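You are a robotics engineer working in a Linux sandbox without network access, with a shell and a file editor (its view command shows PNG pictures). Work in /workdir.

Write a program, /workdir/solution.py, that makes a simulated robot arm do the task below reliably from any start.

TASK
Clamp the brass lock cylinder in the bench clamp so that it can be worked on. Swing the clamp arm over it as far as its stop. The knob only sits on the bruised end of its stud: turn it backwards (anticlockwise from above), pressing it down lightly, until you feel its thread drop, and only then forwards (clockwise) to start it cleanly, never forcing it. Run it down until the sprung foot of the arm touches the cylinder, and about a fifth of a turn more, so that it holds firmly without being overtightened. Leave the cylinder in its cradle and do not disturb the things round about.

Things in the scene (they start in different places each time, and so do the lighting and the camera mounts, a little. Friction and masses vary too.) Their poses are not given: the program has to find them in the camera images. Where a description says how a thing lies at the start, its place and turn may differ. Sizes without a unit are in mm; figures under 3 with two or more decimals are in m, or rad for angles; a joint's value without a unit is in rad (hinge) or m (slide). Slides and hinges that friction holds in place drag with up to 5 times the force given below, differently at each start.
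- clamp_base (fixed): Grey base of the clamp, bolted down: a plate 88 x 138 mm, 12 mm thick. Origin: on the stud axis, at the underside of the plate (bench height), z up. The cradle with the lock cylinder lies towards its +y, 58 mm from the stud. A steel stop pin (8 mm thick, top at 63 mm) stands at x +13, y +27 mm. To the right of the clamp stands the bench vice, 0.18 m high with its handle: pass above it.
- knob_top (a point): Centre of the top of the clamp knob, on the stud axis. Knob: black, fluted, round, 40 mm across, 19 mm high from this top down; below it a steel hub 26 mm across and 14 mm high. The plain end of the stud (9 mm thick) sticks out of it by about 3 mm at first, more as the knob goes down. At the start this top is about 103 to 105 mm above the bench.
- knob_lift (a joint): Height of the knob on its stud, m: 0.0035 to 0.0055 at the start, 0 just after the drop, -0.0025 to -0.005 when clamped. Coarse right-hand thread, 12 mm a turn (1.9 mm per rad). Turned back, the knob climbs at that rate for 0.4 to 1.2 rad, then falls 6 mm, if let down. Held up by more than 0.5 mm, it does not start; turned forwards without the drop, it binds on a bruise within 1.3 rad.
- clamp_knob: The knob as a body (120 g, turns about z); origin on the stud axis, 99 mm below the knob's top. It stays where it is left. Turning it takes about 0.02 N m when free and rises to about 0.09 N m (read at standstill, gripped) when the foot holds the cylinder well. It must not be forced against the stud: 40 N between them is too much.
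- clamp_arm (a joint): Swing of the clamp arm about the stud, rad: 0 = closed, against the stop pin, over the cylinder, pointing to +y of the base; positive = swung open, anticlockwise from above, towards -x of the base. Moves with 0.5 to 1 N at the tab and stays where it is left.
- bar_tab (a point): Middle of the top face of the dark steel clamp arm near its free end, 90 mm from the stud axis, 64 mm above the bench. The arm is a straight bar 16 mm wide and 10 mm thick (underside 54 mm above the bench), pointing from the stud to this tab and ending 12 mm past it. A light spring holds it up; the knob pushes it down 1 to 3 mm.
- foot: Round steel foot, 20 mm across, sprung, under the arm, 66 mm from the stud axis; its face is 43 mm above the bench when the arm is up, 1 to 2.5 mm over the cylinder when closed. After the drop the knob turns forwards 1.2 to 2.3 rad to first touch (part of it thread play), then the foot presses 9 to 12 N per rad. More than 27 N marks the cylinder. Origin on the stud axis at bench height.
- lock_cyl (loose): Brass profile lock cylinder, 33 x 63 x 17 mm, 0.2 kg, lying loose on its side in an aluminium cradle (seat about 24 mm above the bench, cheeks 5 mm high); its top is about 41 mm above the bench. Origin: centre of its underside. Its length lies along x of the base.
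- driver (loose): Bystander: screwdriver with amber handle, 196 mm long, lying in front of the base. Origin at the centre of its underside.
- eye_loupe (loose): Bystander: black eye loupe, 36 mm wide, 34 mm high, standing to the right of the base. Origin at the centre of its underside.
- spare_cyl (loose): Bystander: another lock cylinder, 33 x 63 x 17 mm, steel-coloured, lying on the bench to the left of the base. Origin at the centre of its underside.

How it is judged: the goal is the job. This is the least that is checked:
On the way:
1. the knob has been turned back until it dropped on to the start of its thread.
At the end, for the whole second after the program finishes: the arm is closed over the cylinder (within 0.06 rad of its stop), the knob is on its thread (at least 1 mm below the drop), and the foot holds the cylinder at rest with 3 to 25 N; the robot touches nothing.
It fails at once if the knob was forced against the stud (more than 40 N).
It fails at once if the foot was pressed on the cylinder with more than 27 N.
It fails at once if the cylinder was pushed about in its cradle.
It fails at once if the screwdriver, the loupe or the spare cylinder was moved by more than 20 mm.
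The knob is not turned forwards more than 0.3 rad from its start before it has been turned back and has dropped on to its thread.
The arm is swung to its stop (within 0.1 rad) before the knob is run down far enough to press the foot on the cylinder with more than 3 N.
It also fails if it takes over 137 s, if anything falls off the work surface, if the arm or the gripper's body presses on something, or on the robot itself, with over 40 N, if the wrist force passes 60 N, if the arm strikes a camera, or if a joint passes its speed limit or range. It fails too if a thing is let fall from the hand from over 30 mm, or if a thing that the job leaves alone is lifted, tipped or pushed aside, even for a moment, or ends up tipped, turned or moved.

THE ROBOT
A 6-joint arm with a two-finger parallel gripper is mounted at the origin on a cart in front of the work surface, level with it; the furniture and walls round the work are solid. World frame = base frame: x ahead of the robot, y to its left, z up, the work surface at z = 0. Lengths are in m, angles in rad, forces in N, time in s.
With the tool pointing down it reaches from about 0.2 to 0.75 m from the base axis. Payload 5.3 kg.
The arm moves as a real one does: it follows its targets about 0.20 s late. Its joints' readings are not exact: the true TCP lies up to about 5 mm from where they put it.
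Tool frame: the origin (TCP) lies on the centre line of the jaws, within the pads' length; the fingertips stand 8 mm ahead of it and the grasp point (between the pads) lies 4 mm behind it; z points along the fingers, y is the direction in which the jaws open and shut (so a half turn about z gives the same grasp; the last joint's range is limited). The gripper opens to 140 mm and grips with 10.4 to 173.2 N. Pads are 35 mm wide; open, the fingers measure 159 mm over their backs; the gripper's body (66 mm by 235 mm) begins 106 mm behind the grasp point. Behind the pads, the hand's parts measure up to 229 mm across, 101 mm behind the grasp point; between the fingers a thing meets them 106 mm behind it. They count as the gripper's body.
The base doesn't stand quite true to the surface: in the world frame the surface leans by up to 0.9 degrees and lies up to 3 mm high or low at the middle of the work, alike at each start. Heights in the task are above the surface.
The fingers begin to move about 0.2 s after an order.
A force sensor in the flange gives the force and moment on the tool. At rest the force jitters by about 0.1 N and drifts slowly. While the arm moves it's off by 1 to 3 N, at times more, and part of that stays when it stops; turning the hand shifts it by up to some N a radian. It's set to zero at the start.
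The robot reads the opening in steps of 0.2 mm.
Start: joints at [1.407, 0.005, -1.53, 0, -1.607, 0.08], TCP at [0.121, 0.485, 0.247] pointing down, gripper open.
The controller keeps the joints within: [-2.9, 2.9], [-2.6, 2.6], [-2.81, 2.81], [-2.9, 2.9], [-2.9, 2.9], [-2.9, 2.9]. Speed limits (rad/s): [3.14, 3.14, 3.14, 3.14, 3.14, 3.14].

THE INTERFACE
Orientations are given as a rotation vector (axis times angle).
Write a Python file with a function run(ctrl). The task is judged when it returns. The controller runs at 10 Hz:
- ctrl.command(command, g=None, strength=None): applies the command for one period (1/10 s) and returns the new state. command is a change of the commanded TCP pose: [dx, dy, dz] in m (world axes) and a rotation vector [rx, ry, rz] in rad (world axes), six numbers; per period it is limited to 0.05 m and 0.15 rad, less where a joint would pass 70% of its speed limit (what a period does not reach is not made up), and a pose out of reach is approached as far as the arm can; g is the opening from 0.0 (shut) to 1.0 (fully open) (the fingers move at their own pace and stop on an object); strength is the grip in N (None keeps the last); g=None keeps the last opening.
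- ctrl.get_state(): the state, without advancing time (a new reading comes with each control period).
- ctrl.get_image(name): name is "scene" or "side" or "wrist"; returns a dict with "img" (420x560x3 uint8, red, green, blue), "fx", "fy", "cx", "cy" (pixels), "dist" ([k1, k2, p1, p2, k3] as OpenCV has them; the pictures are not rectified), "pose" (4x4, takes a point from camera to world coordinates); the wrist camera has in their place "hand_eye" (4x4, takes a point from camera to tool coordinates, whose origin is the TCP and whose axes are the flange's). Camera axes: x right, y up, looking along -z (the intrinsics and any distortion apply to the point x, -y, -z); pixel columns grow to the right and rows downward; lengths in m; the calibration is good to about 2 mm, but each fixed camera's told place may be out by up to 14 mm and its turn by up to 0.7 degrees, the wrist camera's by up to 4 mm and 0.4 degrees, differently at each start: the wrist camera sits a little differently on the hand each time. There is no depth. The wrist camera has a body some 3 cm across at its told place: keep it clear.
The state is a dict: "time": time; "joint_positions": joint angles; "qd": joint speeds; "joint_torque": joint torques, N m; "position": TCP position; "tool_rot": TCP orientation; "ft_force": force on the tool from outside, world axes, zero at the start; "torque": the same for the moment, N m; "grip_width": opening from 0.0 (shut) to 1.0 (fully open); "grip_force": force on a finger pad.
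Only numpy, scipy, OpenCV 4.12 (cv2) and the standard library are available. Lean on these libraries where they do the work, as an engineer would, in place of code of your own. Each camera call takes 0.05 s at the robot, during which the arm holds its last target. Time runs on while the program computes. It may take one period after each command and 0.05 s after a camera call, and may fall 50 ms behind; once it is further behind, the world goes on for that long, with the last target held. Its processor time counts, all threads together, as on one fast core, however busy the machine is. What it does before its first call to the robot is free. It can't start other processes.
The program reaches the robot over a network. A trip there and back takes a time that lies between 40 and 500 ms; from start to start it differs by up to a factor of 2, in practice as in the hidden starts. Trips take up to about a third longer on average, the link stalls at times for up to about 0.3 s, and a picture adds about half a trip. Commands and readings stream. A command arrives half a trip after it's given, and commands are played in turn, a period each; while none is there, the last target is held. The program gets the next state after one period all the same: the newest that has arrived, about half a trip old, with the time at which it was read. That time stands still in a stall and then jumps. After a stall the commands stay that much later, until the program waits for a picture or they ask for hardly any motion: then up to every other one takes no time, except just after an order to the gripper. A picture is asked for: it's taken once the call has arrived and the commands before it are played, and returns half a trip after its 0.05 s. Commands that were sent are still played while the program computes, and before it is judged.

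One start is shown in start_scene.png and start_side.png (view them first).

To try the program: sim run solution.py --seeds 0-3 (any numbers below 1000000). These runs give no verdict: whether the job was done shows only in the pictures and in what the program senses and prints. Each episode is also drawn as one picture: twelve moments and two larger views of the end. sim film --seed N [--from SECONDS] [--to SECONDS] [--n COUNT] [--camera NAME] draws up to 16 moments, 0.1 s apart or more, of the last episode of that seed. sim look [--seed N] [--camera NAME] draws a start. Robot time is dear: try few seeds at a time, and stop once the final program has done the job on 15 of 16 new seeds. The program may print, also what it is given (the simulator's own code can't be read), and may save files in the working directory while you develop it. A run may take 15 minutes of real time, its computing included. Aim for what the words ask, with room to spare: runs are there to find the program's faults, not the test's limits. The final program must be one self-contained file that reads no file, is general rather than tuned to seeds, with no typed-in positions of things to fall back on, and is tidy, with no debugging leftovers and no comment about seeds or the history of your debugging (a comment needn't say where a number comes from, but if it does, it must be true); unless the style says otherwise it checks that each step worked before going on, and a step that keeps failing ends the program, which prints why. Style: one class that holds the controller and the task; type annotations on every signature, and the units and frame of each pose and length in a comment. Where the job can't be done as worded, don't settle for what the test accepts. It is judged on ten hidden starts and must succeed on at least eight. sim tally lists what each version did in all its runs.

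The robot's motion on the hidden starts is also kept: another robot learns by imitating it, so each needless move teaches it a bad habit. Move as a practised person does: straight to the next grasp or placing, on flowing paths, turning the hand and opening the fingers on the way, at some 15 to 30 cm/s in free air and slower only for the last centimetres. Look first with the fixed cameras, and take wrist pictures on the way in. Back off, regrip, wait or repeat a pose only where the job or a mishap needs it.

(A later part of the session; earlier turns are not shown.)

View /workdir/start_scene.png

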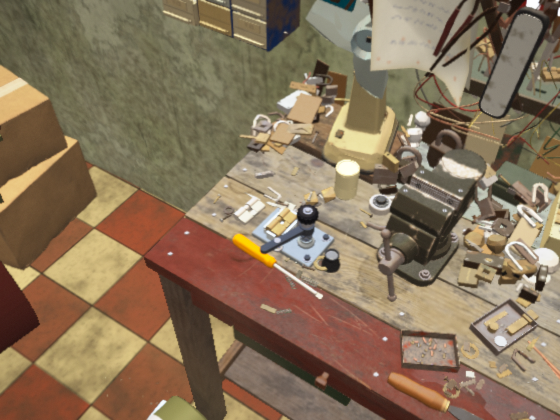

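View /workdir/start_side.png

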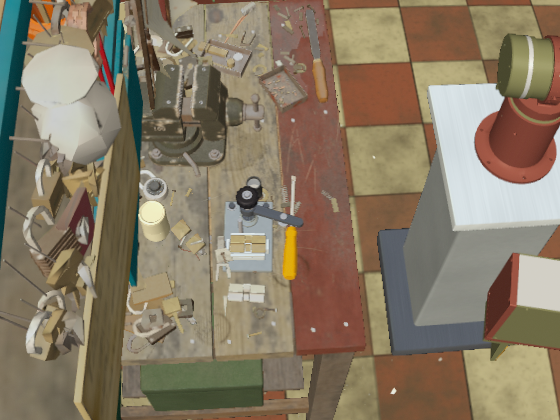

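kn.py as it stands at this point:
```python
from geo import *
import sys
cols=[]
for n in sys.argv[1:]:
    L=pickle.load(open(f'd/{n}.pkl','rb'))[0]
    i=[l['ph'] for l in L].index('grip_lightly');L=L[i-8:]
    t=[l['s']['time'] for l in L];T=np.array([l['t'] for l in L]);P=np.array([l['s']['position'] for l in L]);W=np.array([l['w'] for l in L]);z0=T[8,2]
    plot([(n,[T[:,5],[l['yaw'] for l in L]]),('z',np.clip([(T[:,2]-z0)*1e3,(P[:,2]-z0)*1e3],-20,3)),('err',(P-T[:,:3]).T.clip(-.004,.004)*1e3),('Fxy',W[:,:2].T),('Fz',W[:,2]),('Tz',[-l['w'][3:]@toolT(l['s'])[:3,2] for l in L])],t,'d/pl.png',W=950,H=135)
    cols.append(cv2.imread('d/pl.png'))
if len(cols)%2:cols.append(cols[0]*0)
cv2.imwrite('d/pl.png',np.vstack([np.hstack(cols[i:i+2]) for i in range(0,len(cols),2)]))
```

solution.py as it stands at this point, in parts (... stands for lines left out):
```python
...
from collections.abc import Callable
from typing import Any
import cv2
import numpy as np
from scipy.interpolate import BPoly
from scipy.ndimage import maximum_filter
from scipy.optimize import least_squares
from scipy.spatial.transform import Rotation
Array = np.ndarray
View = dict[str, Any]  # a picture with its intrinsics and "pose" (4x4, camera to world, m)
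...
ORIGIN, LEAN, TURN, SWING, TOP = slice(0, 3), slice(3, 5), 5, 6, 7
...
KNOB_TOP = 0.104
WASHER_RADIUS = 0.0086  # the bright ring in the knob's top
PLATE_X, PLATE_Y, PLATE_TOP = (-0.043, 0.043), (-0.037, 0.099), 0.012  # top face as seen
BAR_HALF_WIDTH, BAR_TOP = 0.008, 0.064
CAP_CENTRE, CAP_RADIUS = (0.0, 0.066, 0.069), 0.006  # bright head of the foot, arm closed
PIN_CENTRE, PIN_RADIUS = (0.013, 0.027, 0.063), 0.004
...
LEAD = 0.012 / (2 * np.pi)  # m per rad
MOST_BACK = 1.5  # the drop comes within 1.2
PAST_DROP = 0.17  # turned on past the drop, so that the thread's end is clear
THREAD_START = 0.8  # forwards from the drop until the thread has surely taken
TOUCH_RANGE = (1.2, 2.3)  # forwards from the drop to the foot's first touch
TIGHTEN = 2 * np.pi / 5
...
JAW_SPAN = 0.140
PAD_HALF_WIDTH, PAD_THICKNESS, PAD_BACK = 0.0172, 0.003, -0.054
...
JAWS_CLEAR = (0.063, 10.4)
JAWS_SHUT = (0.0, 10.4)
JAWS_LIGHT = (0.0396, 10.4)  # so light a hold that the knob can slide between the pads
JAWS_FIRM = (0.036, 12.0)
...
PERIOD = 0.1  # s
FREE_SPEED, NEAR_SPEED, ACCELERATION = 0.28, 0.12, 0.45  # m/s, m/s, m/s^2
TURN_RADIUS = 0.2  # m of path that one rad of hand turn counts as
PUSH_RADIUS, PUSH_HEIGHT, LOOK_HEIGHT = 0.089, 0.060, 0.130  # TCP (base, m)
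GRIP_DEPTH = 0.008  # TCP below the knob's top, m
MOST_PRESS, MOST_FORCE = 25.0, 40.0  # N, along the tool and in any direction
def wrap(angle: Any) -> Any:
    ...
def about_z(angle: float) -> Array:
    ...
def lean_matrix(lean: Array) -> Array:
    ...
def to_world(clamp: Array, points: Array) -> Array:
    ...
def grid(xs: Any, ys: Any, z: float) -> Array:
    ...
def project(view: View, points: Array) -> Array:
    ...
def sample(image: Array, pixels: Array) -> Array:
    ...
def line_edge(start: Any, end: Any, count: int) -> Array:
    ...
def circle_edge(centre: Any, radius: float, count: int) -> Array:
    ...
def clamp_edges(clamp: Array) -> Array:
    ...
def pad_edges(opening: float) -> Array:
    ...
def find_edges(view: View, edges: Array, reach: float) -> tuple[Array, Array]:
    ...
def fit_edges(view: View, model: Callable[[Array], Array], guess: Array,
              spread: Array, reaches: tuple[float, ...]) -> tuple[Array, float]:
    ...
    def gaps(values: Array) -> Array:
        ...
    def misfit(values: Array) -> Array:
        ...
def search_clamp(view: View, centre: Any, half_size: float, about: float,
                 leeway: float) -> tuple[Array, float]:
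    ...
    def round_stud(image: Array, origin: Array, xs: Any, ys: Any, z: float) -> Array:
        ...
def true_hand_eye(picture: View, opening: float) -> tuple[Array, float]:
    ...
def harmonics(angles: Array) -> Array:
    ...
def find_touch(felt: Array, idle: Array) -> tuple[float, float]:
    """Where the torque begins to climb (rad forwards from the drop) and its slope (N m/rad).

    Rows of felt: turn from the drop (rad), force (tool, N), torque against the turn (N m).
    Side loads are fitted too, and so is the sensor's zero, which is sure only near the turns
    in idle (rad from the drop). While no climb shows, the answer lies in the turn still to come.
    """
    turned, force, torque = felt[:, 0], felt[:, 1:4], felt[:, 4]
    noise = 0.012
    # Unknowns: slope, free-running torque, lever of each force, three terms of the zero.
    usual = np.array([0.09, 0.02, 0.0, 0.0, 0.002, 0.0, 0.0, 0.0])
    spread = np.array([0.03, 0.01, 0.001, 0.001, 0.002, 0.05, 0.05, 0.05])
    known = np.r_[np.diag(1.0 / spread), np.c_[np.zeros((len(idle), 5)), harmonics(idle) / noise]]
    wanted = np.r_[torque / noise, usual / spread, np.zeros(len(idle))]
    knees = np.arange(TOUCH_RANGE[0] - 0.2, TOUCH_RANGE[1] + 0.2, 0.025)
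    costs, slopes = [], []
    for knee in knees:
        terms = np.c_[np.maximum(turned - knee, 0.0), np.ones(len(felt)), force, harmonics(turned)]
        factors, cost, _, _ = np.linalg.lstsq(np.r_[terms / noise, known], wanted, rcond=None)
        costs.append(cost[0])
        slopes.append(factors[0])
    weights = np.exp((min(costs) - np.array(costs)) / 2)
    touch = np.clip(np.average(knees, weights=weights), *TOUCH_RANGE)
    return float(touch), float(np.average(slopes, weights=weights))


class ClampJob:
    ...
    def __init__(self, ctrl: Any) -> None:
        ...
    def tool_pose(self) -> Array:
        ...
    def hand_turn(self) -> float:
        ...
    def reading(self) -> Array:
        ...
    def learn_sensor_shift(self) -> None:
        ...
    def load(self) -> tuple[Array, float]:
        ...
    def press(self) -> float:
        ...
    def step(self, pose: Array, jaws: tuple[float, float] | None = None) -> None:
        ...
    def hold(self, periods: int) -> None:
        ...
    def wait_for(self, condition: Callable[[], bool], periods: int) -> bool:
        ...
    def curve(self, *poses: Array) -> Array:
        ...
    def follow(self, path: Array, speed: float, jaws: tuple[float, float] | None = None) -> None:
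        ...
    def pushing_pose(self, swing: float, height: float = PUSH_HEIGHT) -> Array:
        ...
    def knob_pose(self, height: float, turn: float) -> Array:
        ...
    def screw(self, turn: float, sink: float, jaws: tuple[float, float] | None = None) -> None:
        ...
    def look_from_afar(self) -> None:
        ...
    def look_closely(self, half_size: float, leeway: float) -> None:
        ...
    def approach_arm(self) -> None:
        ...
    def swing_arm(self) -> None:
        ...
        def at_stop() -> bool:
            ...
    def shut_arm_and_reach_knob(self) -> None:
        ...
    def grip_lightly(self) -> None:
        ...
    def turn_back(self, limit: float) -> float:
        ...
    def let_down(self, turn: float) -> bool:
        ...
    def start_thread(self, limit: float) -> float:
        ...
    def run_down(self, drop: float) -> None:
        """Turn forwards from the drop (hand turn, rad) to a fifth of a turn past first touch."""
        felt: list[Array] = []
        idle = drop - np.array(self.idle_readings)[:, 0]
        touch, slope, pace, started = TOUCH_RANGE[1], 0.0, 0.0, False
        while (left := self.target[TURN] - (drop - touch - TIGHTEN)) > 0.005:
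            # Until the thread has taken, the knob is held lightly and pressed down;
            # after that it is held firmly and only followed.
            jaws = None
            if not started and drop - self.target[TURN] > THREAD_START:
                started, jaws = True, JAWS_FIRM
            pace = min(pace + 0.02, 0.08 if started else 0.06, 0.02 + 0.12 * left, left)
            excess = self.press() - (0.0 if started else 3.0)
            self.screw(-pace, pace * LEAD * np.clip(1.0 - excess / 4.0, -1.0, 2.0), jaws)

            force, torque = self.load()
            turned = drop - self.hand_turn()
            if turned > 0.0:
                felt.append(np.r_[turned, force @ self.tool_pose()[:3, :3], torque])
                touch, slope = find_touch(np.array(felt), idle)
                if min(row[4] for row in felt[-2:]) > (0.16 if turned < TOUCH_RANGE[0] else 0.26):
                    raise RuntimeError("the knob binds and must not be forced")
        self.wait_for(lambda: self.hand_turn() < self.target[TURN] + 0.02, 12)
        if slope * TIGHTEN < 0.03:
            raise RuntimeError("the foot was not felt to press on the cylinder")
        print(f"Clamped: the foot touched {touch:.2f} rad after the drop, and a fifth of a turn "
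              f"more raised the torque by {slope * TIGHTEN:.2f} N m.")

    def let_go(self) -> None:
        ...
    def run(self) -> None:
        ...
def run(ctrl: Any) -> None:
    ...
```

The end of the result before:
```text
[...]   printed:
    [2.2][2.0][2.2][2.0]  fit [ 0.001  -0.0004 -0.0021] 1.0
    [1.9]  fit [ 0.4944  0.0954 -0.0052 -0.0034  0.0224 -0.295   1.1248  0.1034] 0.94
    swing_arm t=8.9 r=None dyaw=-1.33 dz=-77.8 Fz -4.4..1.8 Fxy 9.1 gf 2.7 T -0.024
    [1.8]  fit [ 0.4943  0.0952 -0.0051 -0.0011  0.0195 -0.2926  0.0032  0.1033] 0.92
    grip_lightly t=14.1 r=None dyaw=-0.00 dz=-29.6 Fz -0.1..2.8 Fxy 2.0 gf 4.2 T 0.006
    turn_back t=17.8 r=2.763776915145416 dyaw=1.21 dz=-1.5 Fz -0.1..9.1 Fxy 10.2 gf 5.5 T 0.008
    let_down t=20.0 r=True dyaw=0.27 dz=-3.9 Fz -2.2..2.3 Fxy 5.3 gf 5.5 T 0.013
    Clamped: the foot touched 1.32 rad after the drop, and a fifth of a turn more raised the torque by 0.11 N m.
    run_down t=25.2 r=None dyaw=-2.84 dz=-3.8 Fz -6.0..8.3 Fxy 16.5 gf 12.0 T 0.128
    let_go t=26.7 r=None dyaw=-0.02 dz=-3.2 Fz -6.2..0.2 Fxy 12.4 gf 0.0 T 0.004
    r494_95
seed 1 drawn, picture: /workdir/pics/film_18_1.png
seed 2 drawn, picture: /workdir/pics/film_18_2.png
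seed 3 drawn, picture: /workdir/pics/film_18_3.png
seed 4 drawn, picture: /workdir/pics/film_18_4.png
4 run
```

```bash
cd /workdir; python3 kn.py r486_152 r482_94 r470_87 r494_95; cat > cap.py <<'E'
from solution import *
import pickle,sys
out=[]
for n in sys.argv[1:]:
    L,v,k,*_=pickle.load(open(f'd/{n}.pkl','rb'))
    G=grid(np.arange(-.025,.03,.00015),np.arange(.11,0.01,-.00015),.064)
    o=cv2.remap(v['img'],project(v,to_world(k,G)).astype(np.float32),None,cv2.INTER_CUBIC)[...,::-1].copy();cv2.putText(o,n,(5,20),0,.6,(0,0,255));out.append(o)
cv2.imwrite('d/m.png',np.hstack(out))
E
python3 cap.py ref r486_152 r482_94 r470_87 r494_95
```

View /workdir/d/pl.png

View /workdir/d/m.png

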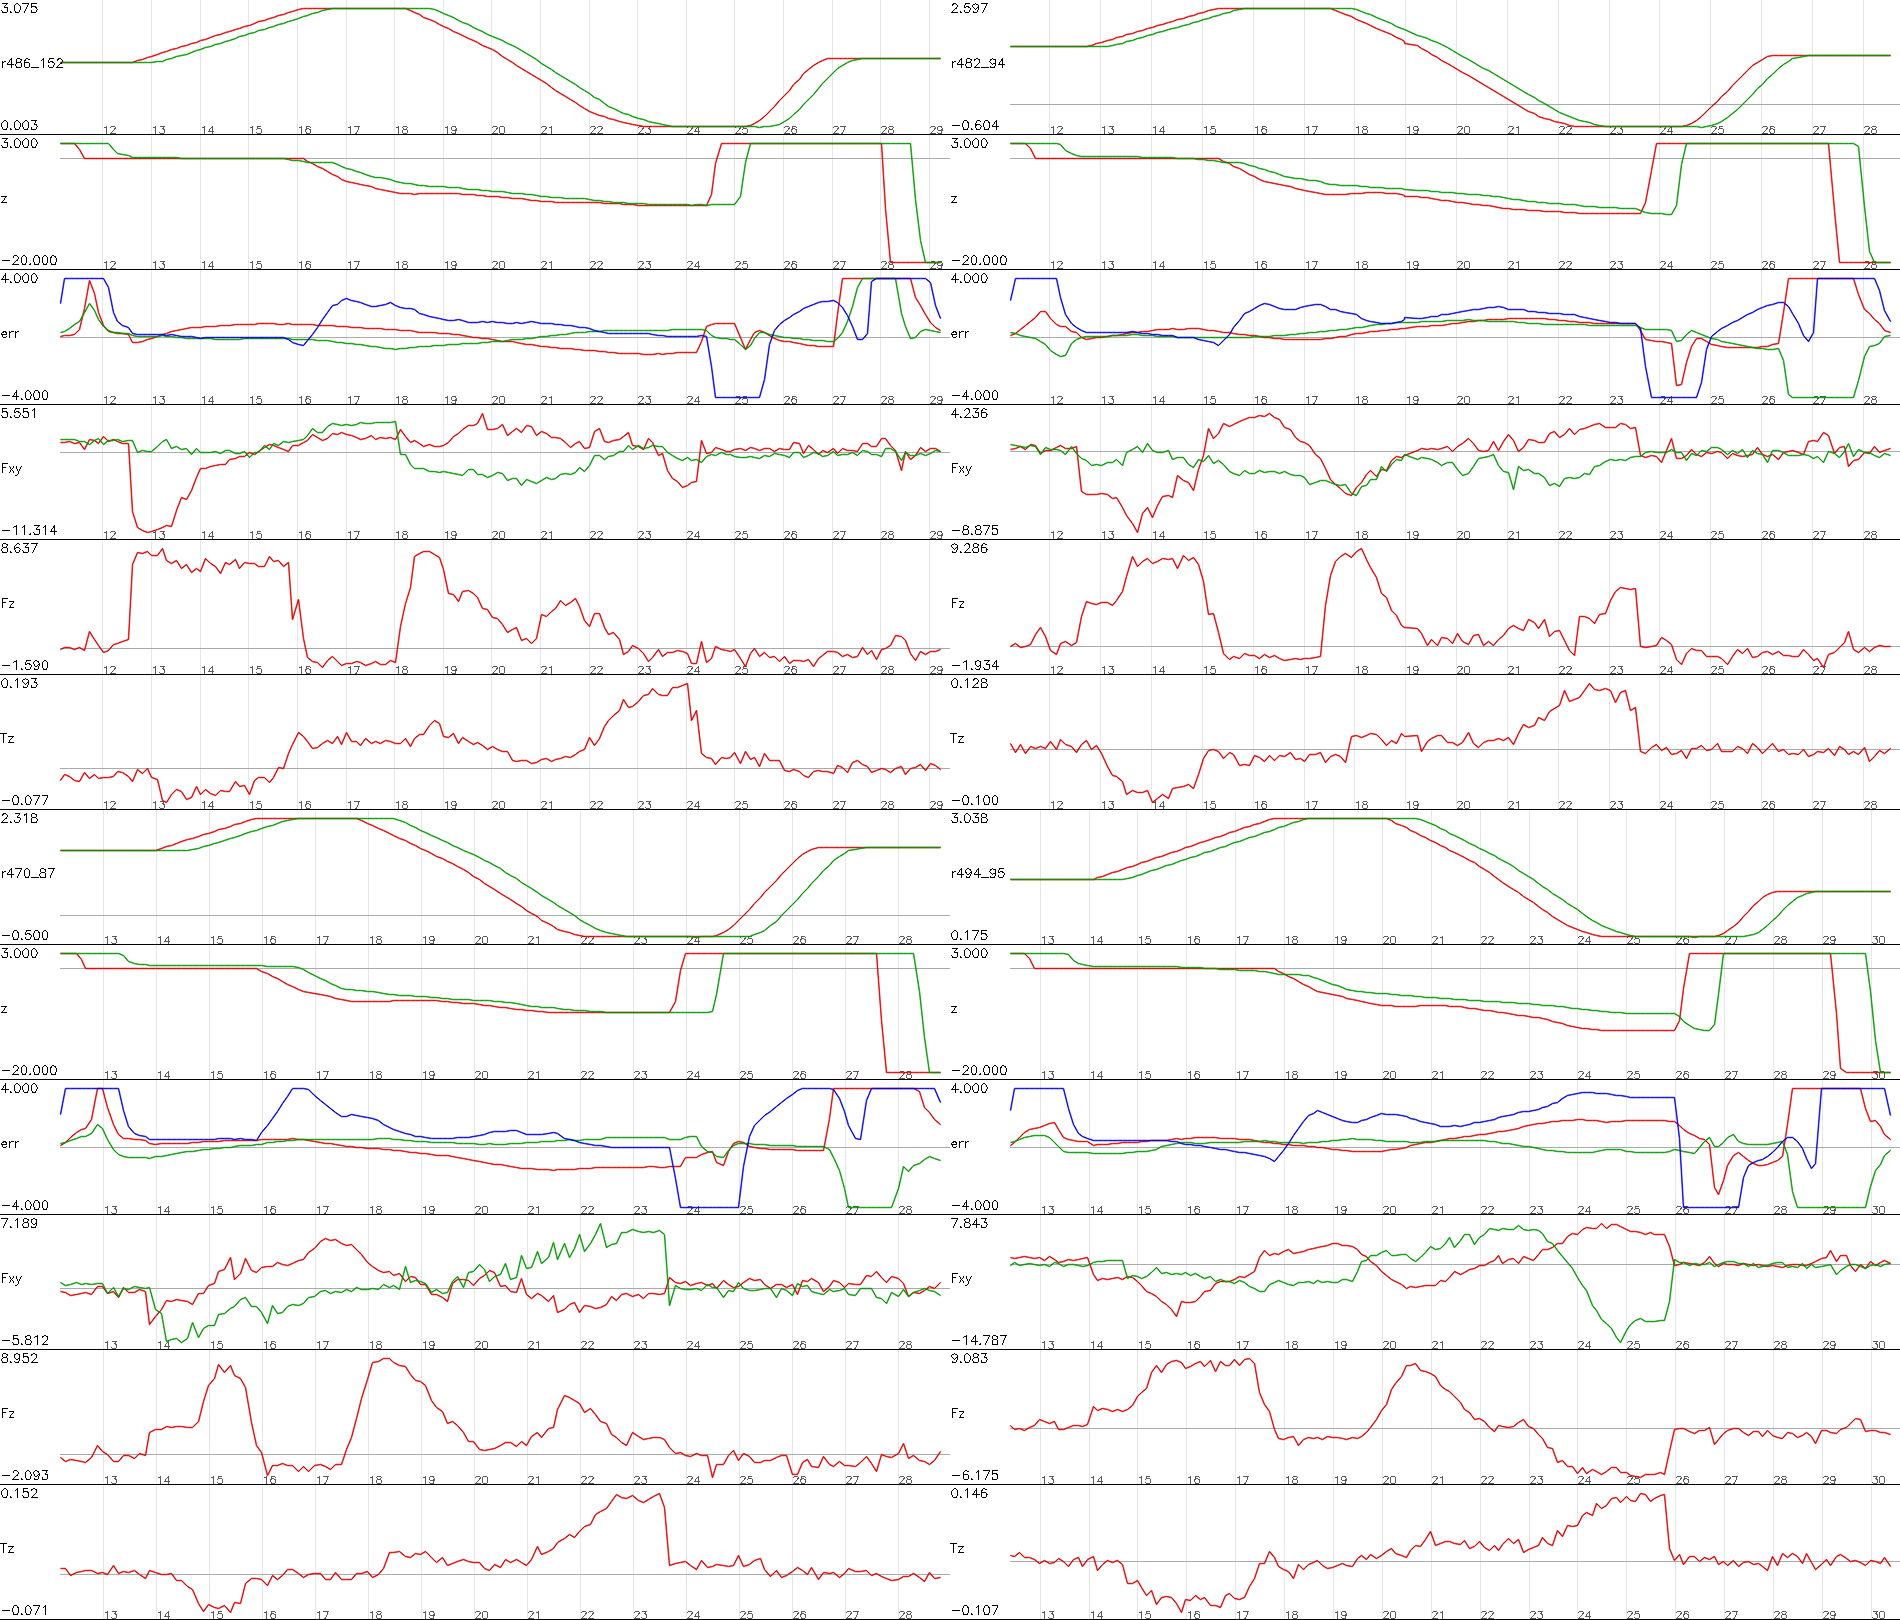

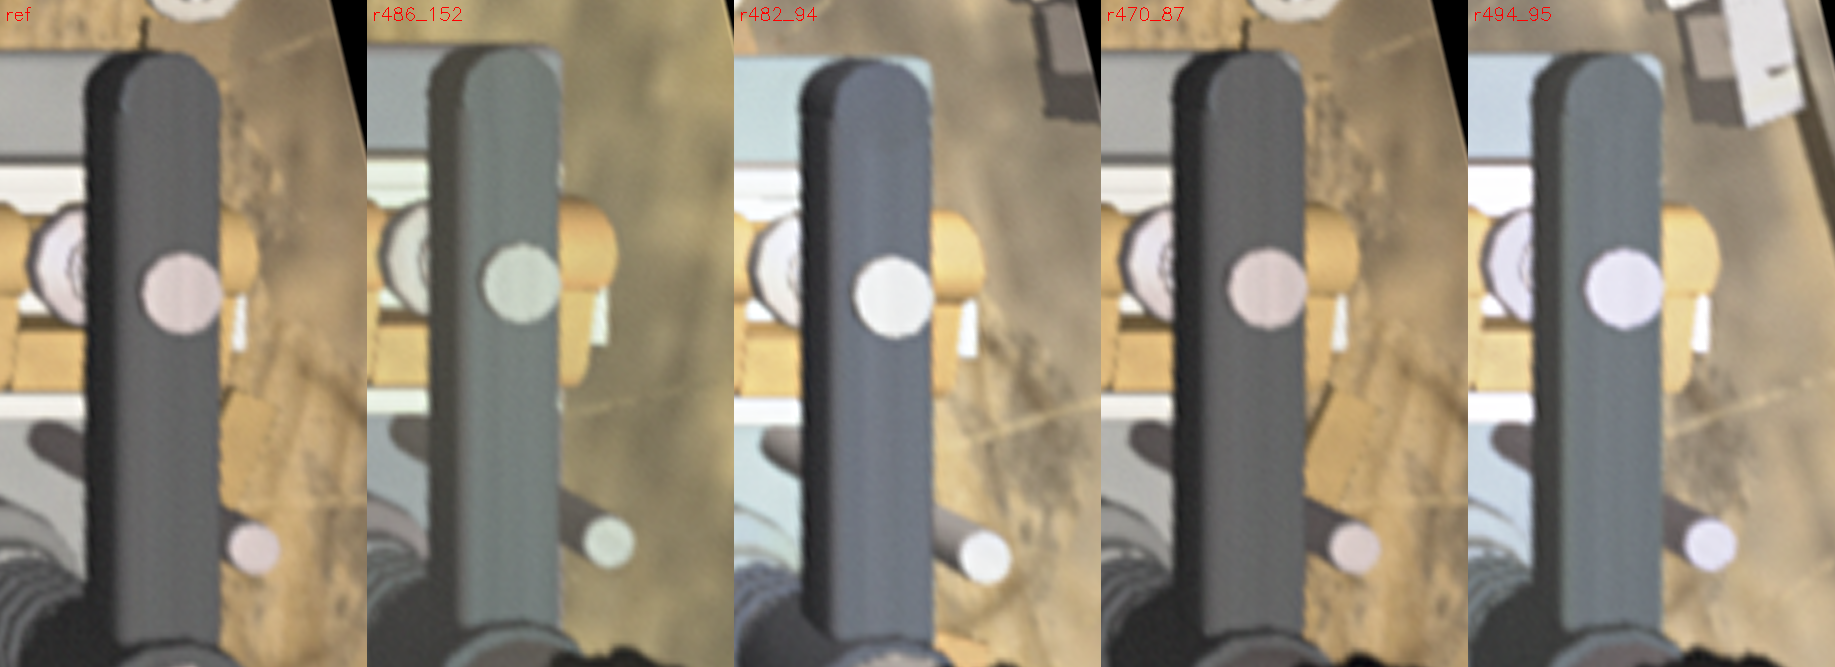

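```bash
cd /workdir; python3 - <<'E'
s=open('solution.py').read()
def rep(a,b):
    global s
    assert a in s,a;s=s.replace(a,b)
rep('''    turned, force, torque = felt[:, 0], felt[:, 1:4], felt[:, 4]
''','''    turned, side_x, side_y, pull, torque = felt.T
    loads = np.c_[side_x, side_y, np.maximum(-pull, 0.0), np.maximum(pull, 0.0)]
''')
rep("Side loads are fitted too, and so is the sensor's zero, which is sure only near the turns\n    in idle (rad from the drop). While no climb shows, the answer lies in the turn still to come.",
"The torque due to the hand's own loads is fitted too, and so is the sensor's zero, which is\n    sure only near the turns in idle (rad from the drop). While no climb shows, the answer lies\n    in the part of the turn that is still to come.")
rep("lever of each force,","lever of each load (m),")
rep("[0.09, 0.02, 0.0, 0.0, 0.002, 0.0, 0.0, 0.0]","[0.09, 0.02, 0.0, 0.0, 0.001, 0.005, 0.0, 0.0, 0.0]")
rep("[0.03, 0.01, 0.001, 0.001, 0.002, 0.05, 0.05, 0.05]","[0.03, 0.01, 0.001, 0.001, 0.002, 0.001, 0.05, 0.05, 0.05]")
rep("len(idle), 5)","len(idle), 6)");rep("np.ones(len(felt)), force,","np.ones(len(felt)), loads,")
rep("(0.0 if started else 3.0)","(0.5 if started else 3.0)")
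open('solution.py','w').write(s)
E
cat > cap.py <<'E'
from solution import *
import pickle,sys,glob,os
out=[];ref=None
for f in ['d/ref.pkl']+sorted(glob.glob('d/r[0-9]*.pkl'),key=os.path.getmtime):
    n=f[2:-4];L,v,k,FT,VW=pickle.load(open(f,'rb'))
    G=grid(np.arange(-.025,.03,.00015),np.arange(.085,0.02,-.00015),.064)
    o=cv2.remap(v['img'],project(v,to_world(k,G)).astype(np.float32),None,cv2.INTER_CUBIC)[...,::-1].copy();cv2.putText(o,n,(5,20),0,.6,(0,0,255));out.append(o)
    g={**v,'img':v['img'][...,2].astype(np.float32)}
    def fit(c,r,x0,sel=slice(None),reach=(5,3,2),sp=(.01,.01)):
        best=[fit_edges(g,lambda x:to_world(k,circle_edge(np.add(c,[0,*x]),r,60)[sel,::d]),np.array(x0),np.array(sp),reach) for d in (D,)];return best[0][0]
    D=-1
    pin=fit(PIN_CENTRE,.004,[0,0.]);cap=fit((0,.066,.067),.006,[0,0.])
    foot=fit((0,.066,.047),.0098,cap+[0,.001],slice(22,36),(2.5,2),(.0001,.01))
    m=np.array([cap[1]-pin[1],foot[1]-cap[1]])*1e3
    if ref is None:ref=m
    print(n,'bar down %.1f  foot in %.1f mm'%(ref[0]-m[0],m[1]-ref[1]),*(['touch %.2f slope %.3f'%find_touch(*FT[0]),'turned %.2f'%(FT[0][0][-1,0]+0)] if FT else []))
while len(out)%5:out.append(out[0]*0)
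cv2.imwrite('d/m.png',np.vstack([np.hstack(out[i:i+5]) for i in range(0,len(out),5)]))
E
cat solution.py wrap.py > dev.py; sim run dev.py --seeds 10-15 | grep -v drawn; python3 cap.py
```

View /workdir/d/m.png

```text
seed 10: ran (30.37 s, 0.32 s of it while the program computed)
  peaks (forces smoothed over 0.04 s; joint_speed as a share of its limit): {'wrist_N': 10.17, 'joint_speed': 0.48}
  printed:
    [1.9][1.6][1.9][1.6]  fit [ 0.0039  0.0022 -0.0015] 1.0
    [2.5]  fit [ 0.5223  0.1082 -0.0078 -0.0007  0.0262 -0.1446  0.9524  0.1052] 0.88
    swing_arm t=8.2 r=None dyaw=-1.16 dz=-81.9 Fz -4.4..1.4 Fxy 4.8 gf 2.8 T 0.018
    [2.5]  fit [ 0.5221  0.1097 -0.0109  0.0247  0.0185 -0.1355  0.0024  0.1061] 0.87
    grip_lightly t=13.0 r=None dyaw=-0.00 dz=-23.3 Fz -0.3..3.9 Fxy 1.6 gf 5.0 T -0.011
    turn_back t=15.5 r=2.3276693875421257 dyaw=0.76 dz=-0.9 Fz -0.7..8.8 Fxy 2.6 gf 6.7 T -0.032
    let_down t=16.9 r=True dyaw=0.24 dz=-3.7 Fz -1.4..2.4 Fxy 3.5 gf 7.2 T -0.033
    Clamped: the foot touched 1.67 rad after the drop, and a fifth of a turn more raised the torque by 0.16 N m.
    run_down t=22.6 r=None dyaw=-3.14 dz=-4.8 Fz -0.7..10.3 Fxy 8.0 gf 12.0 T 0.173
    let_go t=23.9 r=None dyaw=-0.02 dz=-0.2 Fz -1.8..1.1 Fxy 6.0 gf 0.0 T 0.006
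    r522_109
seed 11: ran (34.33 s, 0.3 s of it while the program computed)
  peaks (forces smoothed over 0.04 s; joint_speed as a share of its limit): {'wrist_N': 15.87, 'joint_speed': 0.47}
  printed:
    [3.0][2.0][3.0][2.0]  fit [ 0.0047 -0.0016 -0.0009] 1.0
    [2.6]  fit [ 0.497   0.0701 -0.0067 -0.0027  0.0104 -0.4602  1.0746  0.1043] 0.94
    swing_arm t=8.5 r=None dyaw=-1.26 dz=-80.2 Fz -6.3..1.5 Fxy 12.5 gf 4.1 T 0.072
    [2.6]  fit [ 0.4969  0.0706 -0.0063 -0.0019  0.0081 -0.4612  0.0093  0.1044] 0.94
    grip_lightly t=13.6 r=None dyaw=-0.00 dz=-26.9 Fz 0.0..8.0 Fxy 10.8 gf 5.5 T -0.018
    turn_back t=17.7 r=2.8992179848129522 dyaw=1.39 dz=-1.0 Fz 0.7..10.3 Fxy 12.0 gf 5.4 T 0.011
    let_down t=20.6 r=True dyaw=0.11 dz=-4.2 Fz -1.6..1.8 Fxy 7.1 gf 5.5 T 0.002
    Clamped: the foot touched 2.11 rad after the drop, and a fifth of a turn more raised the torque by 0.14 N m.
    run_down t=26.7 r=None dyaw=-3.46 dz=-5.1 Fz -0.2..8.2 Fxy 7.3 gf 12.0 T 0.170
    let_go t=28.1 r=None dyaw=-0.01 dz=-2.5 Fz -0.5..2.1 Fxy 6.6 gf 0.0 T 0.009
    r496_70
seed 12: ran (30.57 s, 0.3 s of it while the program computed)
  peaks (forces smoothed over 0.04 s; joint_speed as a share of its limit): {'wrist_N': 15.57, 'joint_speed': 0.48}
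  printed:
    [2.3][2.4][2.3][2.4]  fit [0.0003 0.     0.0032] 1.0
    [2.2]  fit [ 0.4811  0.1449 -0.0054 -0.003   0.0244 -0.1959  1.2492  0.1035] 0.92
    swing_arm t=8.2 r=None dyaw=-1.44 dz=-77.7 Fz -2.9..1.3 Fxy 5.3 gf 2.1 T 0.059
    [2.3]  fit [ 0.4812  0.1452 -0.0042 -0.0039  0.0212 -0.1944  0.0013  0.1036] 0.94
    grip_lightly t=12.9 r=None dyaw=-0.00 dz=-19.0 Fz -0.3..0.7 Fxy 1.4 gf 3.6 T -0.007
    turn_back t=16.2 r=2.774219175861785 dyaw=1.12 dz=-1.1 Fz -0.1..7.9 Fxy 7.2 gf 5.4 T -0.003
    let_down t=18.5 r=True dyaw=0.20 dz=-4.4 Fz -1.3..1.9 Fxy 5.4 gf 5.4 T -0.046
    Clamped: the foot touched 1.41 rad after the drop, and a fifth of a turn more raised the torque by 0.09 N m.
    run_down t=23.5 r=None dyaw=-2.85 dz=-4.2 Fz -3.7..7.9 Fxy 15.4 gf 12.0 T 0.118
    let_go t=24.8 r=None dyaw=-0.02 dz=0.9 Fz -2.2..2.3 Fxy 8.9 gf 0.0 T -0.004
    r481_145
seed 13: ran (30.49 s, 0.3 s of it while the program computed)
  peaks (forces smoothed over 0.04 s; joint_speed as a share of its limit): {'wrist_N': 13.4, 'joint_speed': 0.47}
  printed:
    [2.9][2.3][2.9][2.4]  fit [ 0.0015 -0.0024  0.002 ] 1.0
    [2.2]  fit [ 0.5065  0.0767 -0.0059  0.0005  0.0131 -0.2653  1.279   0.1046] 0.94
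    swing_arm t=8.3 r=None dyaw=-1.46 dz=-78.9 Fz -2.8..2.1 Fxy 4.2 gf 1.9 T -0.106
    [2.1]  fit [ 0.5062  0.0772 -0.006   0.0042  0.0139 -0.2666  0.002   0.1047] 0.93
    grip_lightly t=12.9 r=None dyaw=-0.00 dz=-17.6 Fz 0.1..4.6 Fxy 5.0 gf 4.4 T 0.012
    turn_back t=15.4 r=2.3270660982215046 dyaw=0.81 dz=-1.1 Fz -0.1..9.3 Fxy 10.0 gf 5.3 T -0.024
    let_down t=17.5 r=True dyaw=0.19 dz=-4.2 Fz -1.4..2.4 Fxy 5.6 gf 5.4 T -0.038
    Clamped: the foot touched 1.60 rad after the drop, and a fifth of a turn more raised the torque by 0.12 N m.
    run_down t=23.0 r=None dyaw=-3.04 dz=-4.0 Fz -1.6..7.2 Fxy 11.3 gf 12.0 T 0.133
    let_go t=24.3 r=None dyaw=-0.01 dz=-0.7 Fz -1.5..0.0 Fxy 5.7 gf 0.0 T -0.001
    r506_77
seed 14: ran (29.33 s, 0.29 s of it while the program computed)
  peaks (forces smoothed over 0.04 s; joint_speed as a share of its limit): {'wrist_N': 10.85, 'joint_speed': 0.49}
  printed:
    [2.3][2.4][2.3][2.4]  fit [ 0.0032 -0.0012  0.0007] 1.0
    [2.4]  fit [ 0.4813  0.1422 -0.0074  0.0036  0.0308  0.3616  1.0612  0.1044] 0.94
    swing_arm t=7.9 r=None dyaw=-1.24 dz=-77.5 Fz -2.9..2.6 Fxy 5.4 gf 2.4 T -0.029
    [2.3]  fit [ 0.4813  0.1416 -0.0075  0.003   0.028   0.3588 -0.0088  0.1053] 0.91
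    grip_lightly t=12.1 r=None dyaw=-0.00 dz=-15.3 Fz -0.2..0.9 Fxy 1.3 gf 4.9 T 0.004
    turn_back t=14.8 r=2.53254046298004 dyaw=0.89 dz=0.1 Fz 0.3..9.2 Fxy 3.7 gf 5.4 T 0.016
    let_down t=16.4 r=True dyaw=0.20 dz=-4.7 Fz -1.5..2.3 Fxy 4.5 gf 5.5 T 0.008
    Clamped: the foot touched 1.55 rad after the drop, and a fifth of a turn more raised the torque by 0.15 N m.
    run_down t=21.7 r=None dyaw=-2.99 dz=-4.0 Fz -2.2..9.6 Fxy 6.4 gf 12.0 T 0.143
    let_go t=23.0 r=None dyaw=-0.01 dz=7.3 Fz -2.0..3.1 Fxy 4.4 gf 0.0 T 0.017
    r481_141
seed 15: ran (32.33 s, 0.29 s of it while the program computed)
  peaks (forces smoothed over 0.04 s; joint_speed as a share of its limit): {'wrist_N': 11.74, 'joint_speed': 0.47}
  printed:
    [2.6][2.2][2.6][2.2]  fit [0.0012 0.0033 0.0035] 1.0
    [1.9]  fit [ 0.5066  0.1247 -0.0067 -0.0036  0.0245 -0.213   1.0256  0.1042] 0.91
    swing_arm t=8.5 r=None dyaw=-1.19 dz=-80.5 Fz -0.9..1.5 Fxy 4.9 gf 1.3 T -0.085
    [2.0]  fit [ 0.5068  0.1248 -0.0053 -0.0065  0.0196 -0.2115  0.0019  0.104 ] 0.91
    grip_lightly t=13.7 r=None dyaw=0.00 dz=-27.4 Fz -0.1..0.8 Fxy 0.9 gf 4.9 T -0.010
    turn_back t=16.4 r=2.4198329941076375 dyaw=0.81 dz=-0.6 Fz -0.2..8.9 Fxy 8.1 gf 5.4 T 0.028
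    let_down t=18.2 r=True dyaw=0.27 dz=-4.2 Fz -1.5..2.8 Fxy 3.8 gf 5.3 T 0.038
    Clamped: the foot touched 1.80 rad after the drop, and a fifth of a turn more raised the torque by 0.15 N m.
    run_down t=24.2 r=None dyaw=-3.31 dz=-5.3 Fz -0.8..9.2 Fxy 11.4 gf 12.0 T 0.189
    let_go t=25.8 r=None dyaw=-0.01 dz=-0.7 Fz -0.4..4.5 Fxy 7.3 gf 0.0 T 0.040
    r506_124
6 run
ref bar down 0.0  foot in 0.0 mm
r482_94 bar down 4.1  foot in 0.8 mm touch 1.80 slope 0.084 turned 2.82
r470_87 bar down 3.1  foot in 0.8 mm touch 1.29 slope 0.066 turned 2.26
r486_152 bar down 3.3  foot in 1.0 mm touch 1.64 slope 0.132 turned 2.69
r494_95 bar down 3.0  foot in 0.8 mm touch 1.55 slope 0.081 turned 2.36
r481_145 bar down 2.9  foot in 0.6 mm touch 1.41 slope 0.069 turned 2.50
r522_109 bar down 4.5  foot in 1.0 mm touch 1.67 slope 0.131 turned 2.74
r506_77 bar down 3.5  foot in 0.6 mm touch 1.60 slope 0.099 turned 2.62
r496_70 bar down 4.7  foot in 0.7 mm touch 2.11 slope 0.112 turned 3.16
r481_141 bar down 3.8  foot in 1.3 mm touch 1.55 slope 0.122 turned 2.66
r506_124 bar down 3.7  foot in 0.9 mm touch 1.80 slope 0.119 turned 2.83
```

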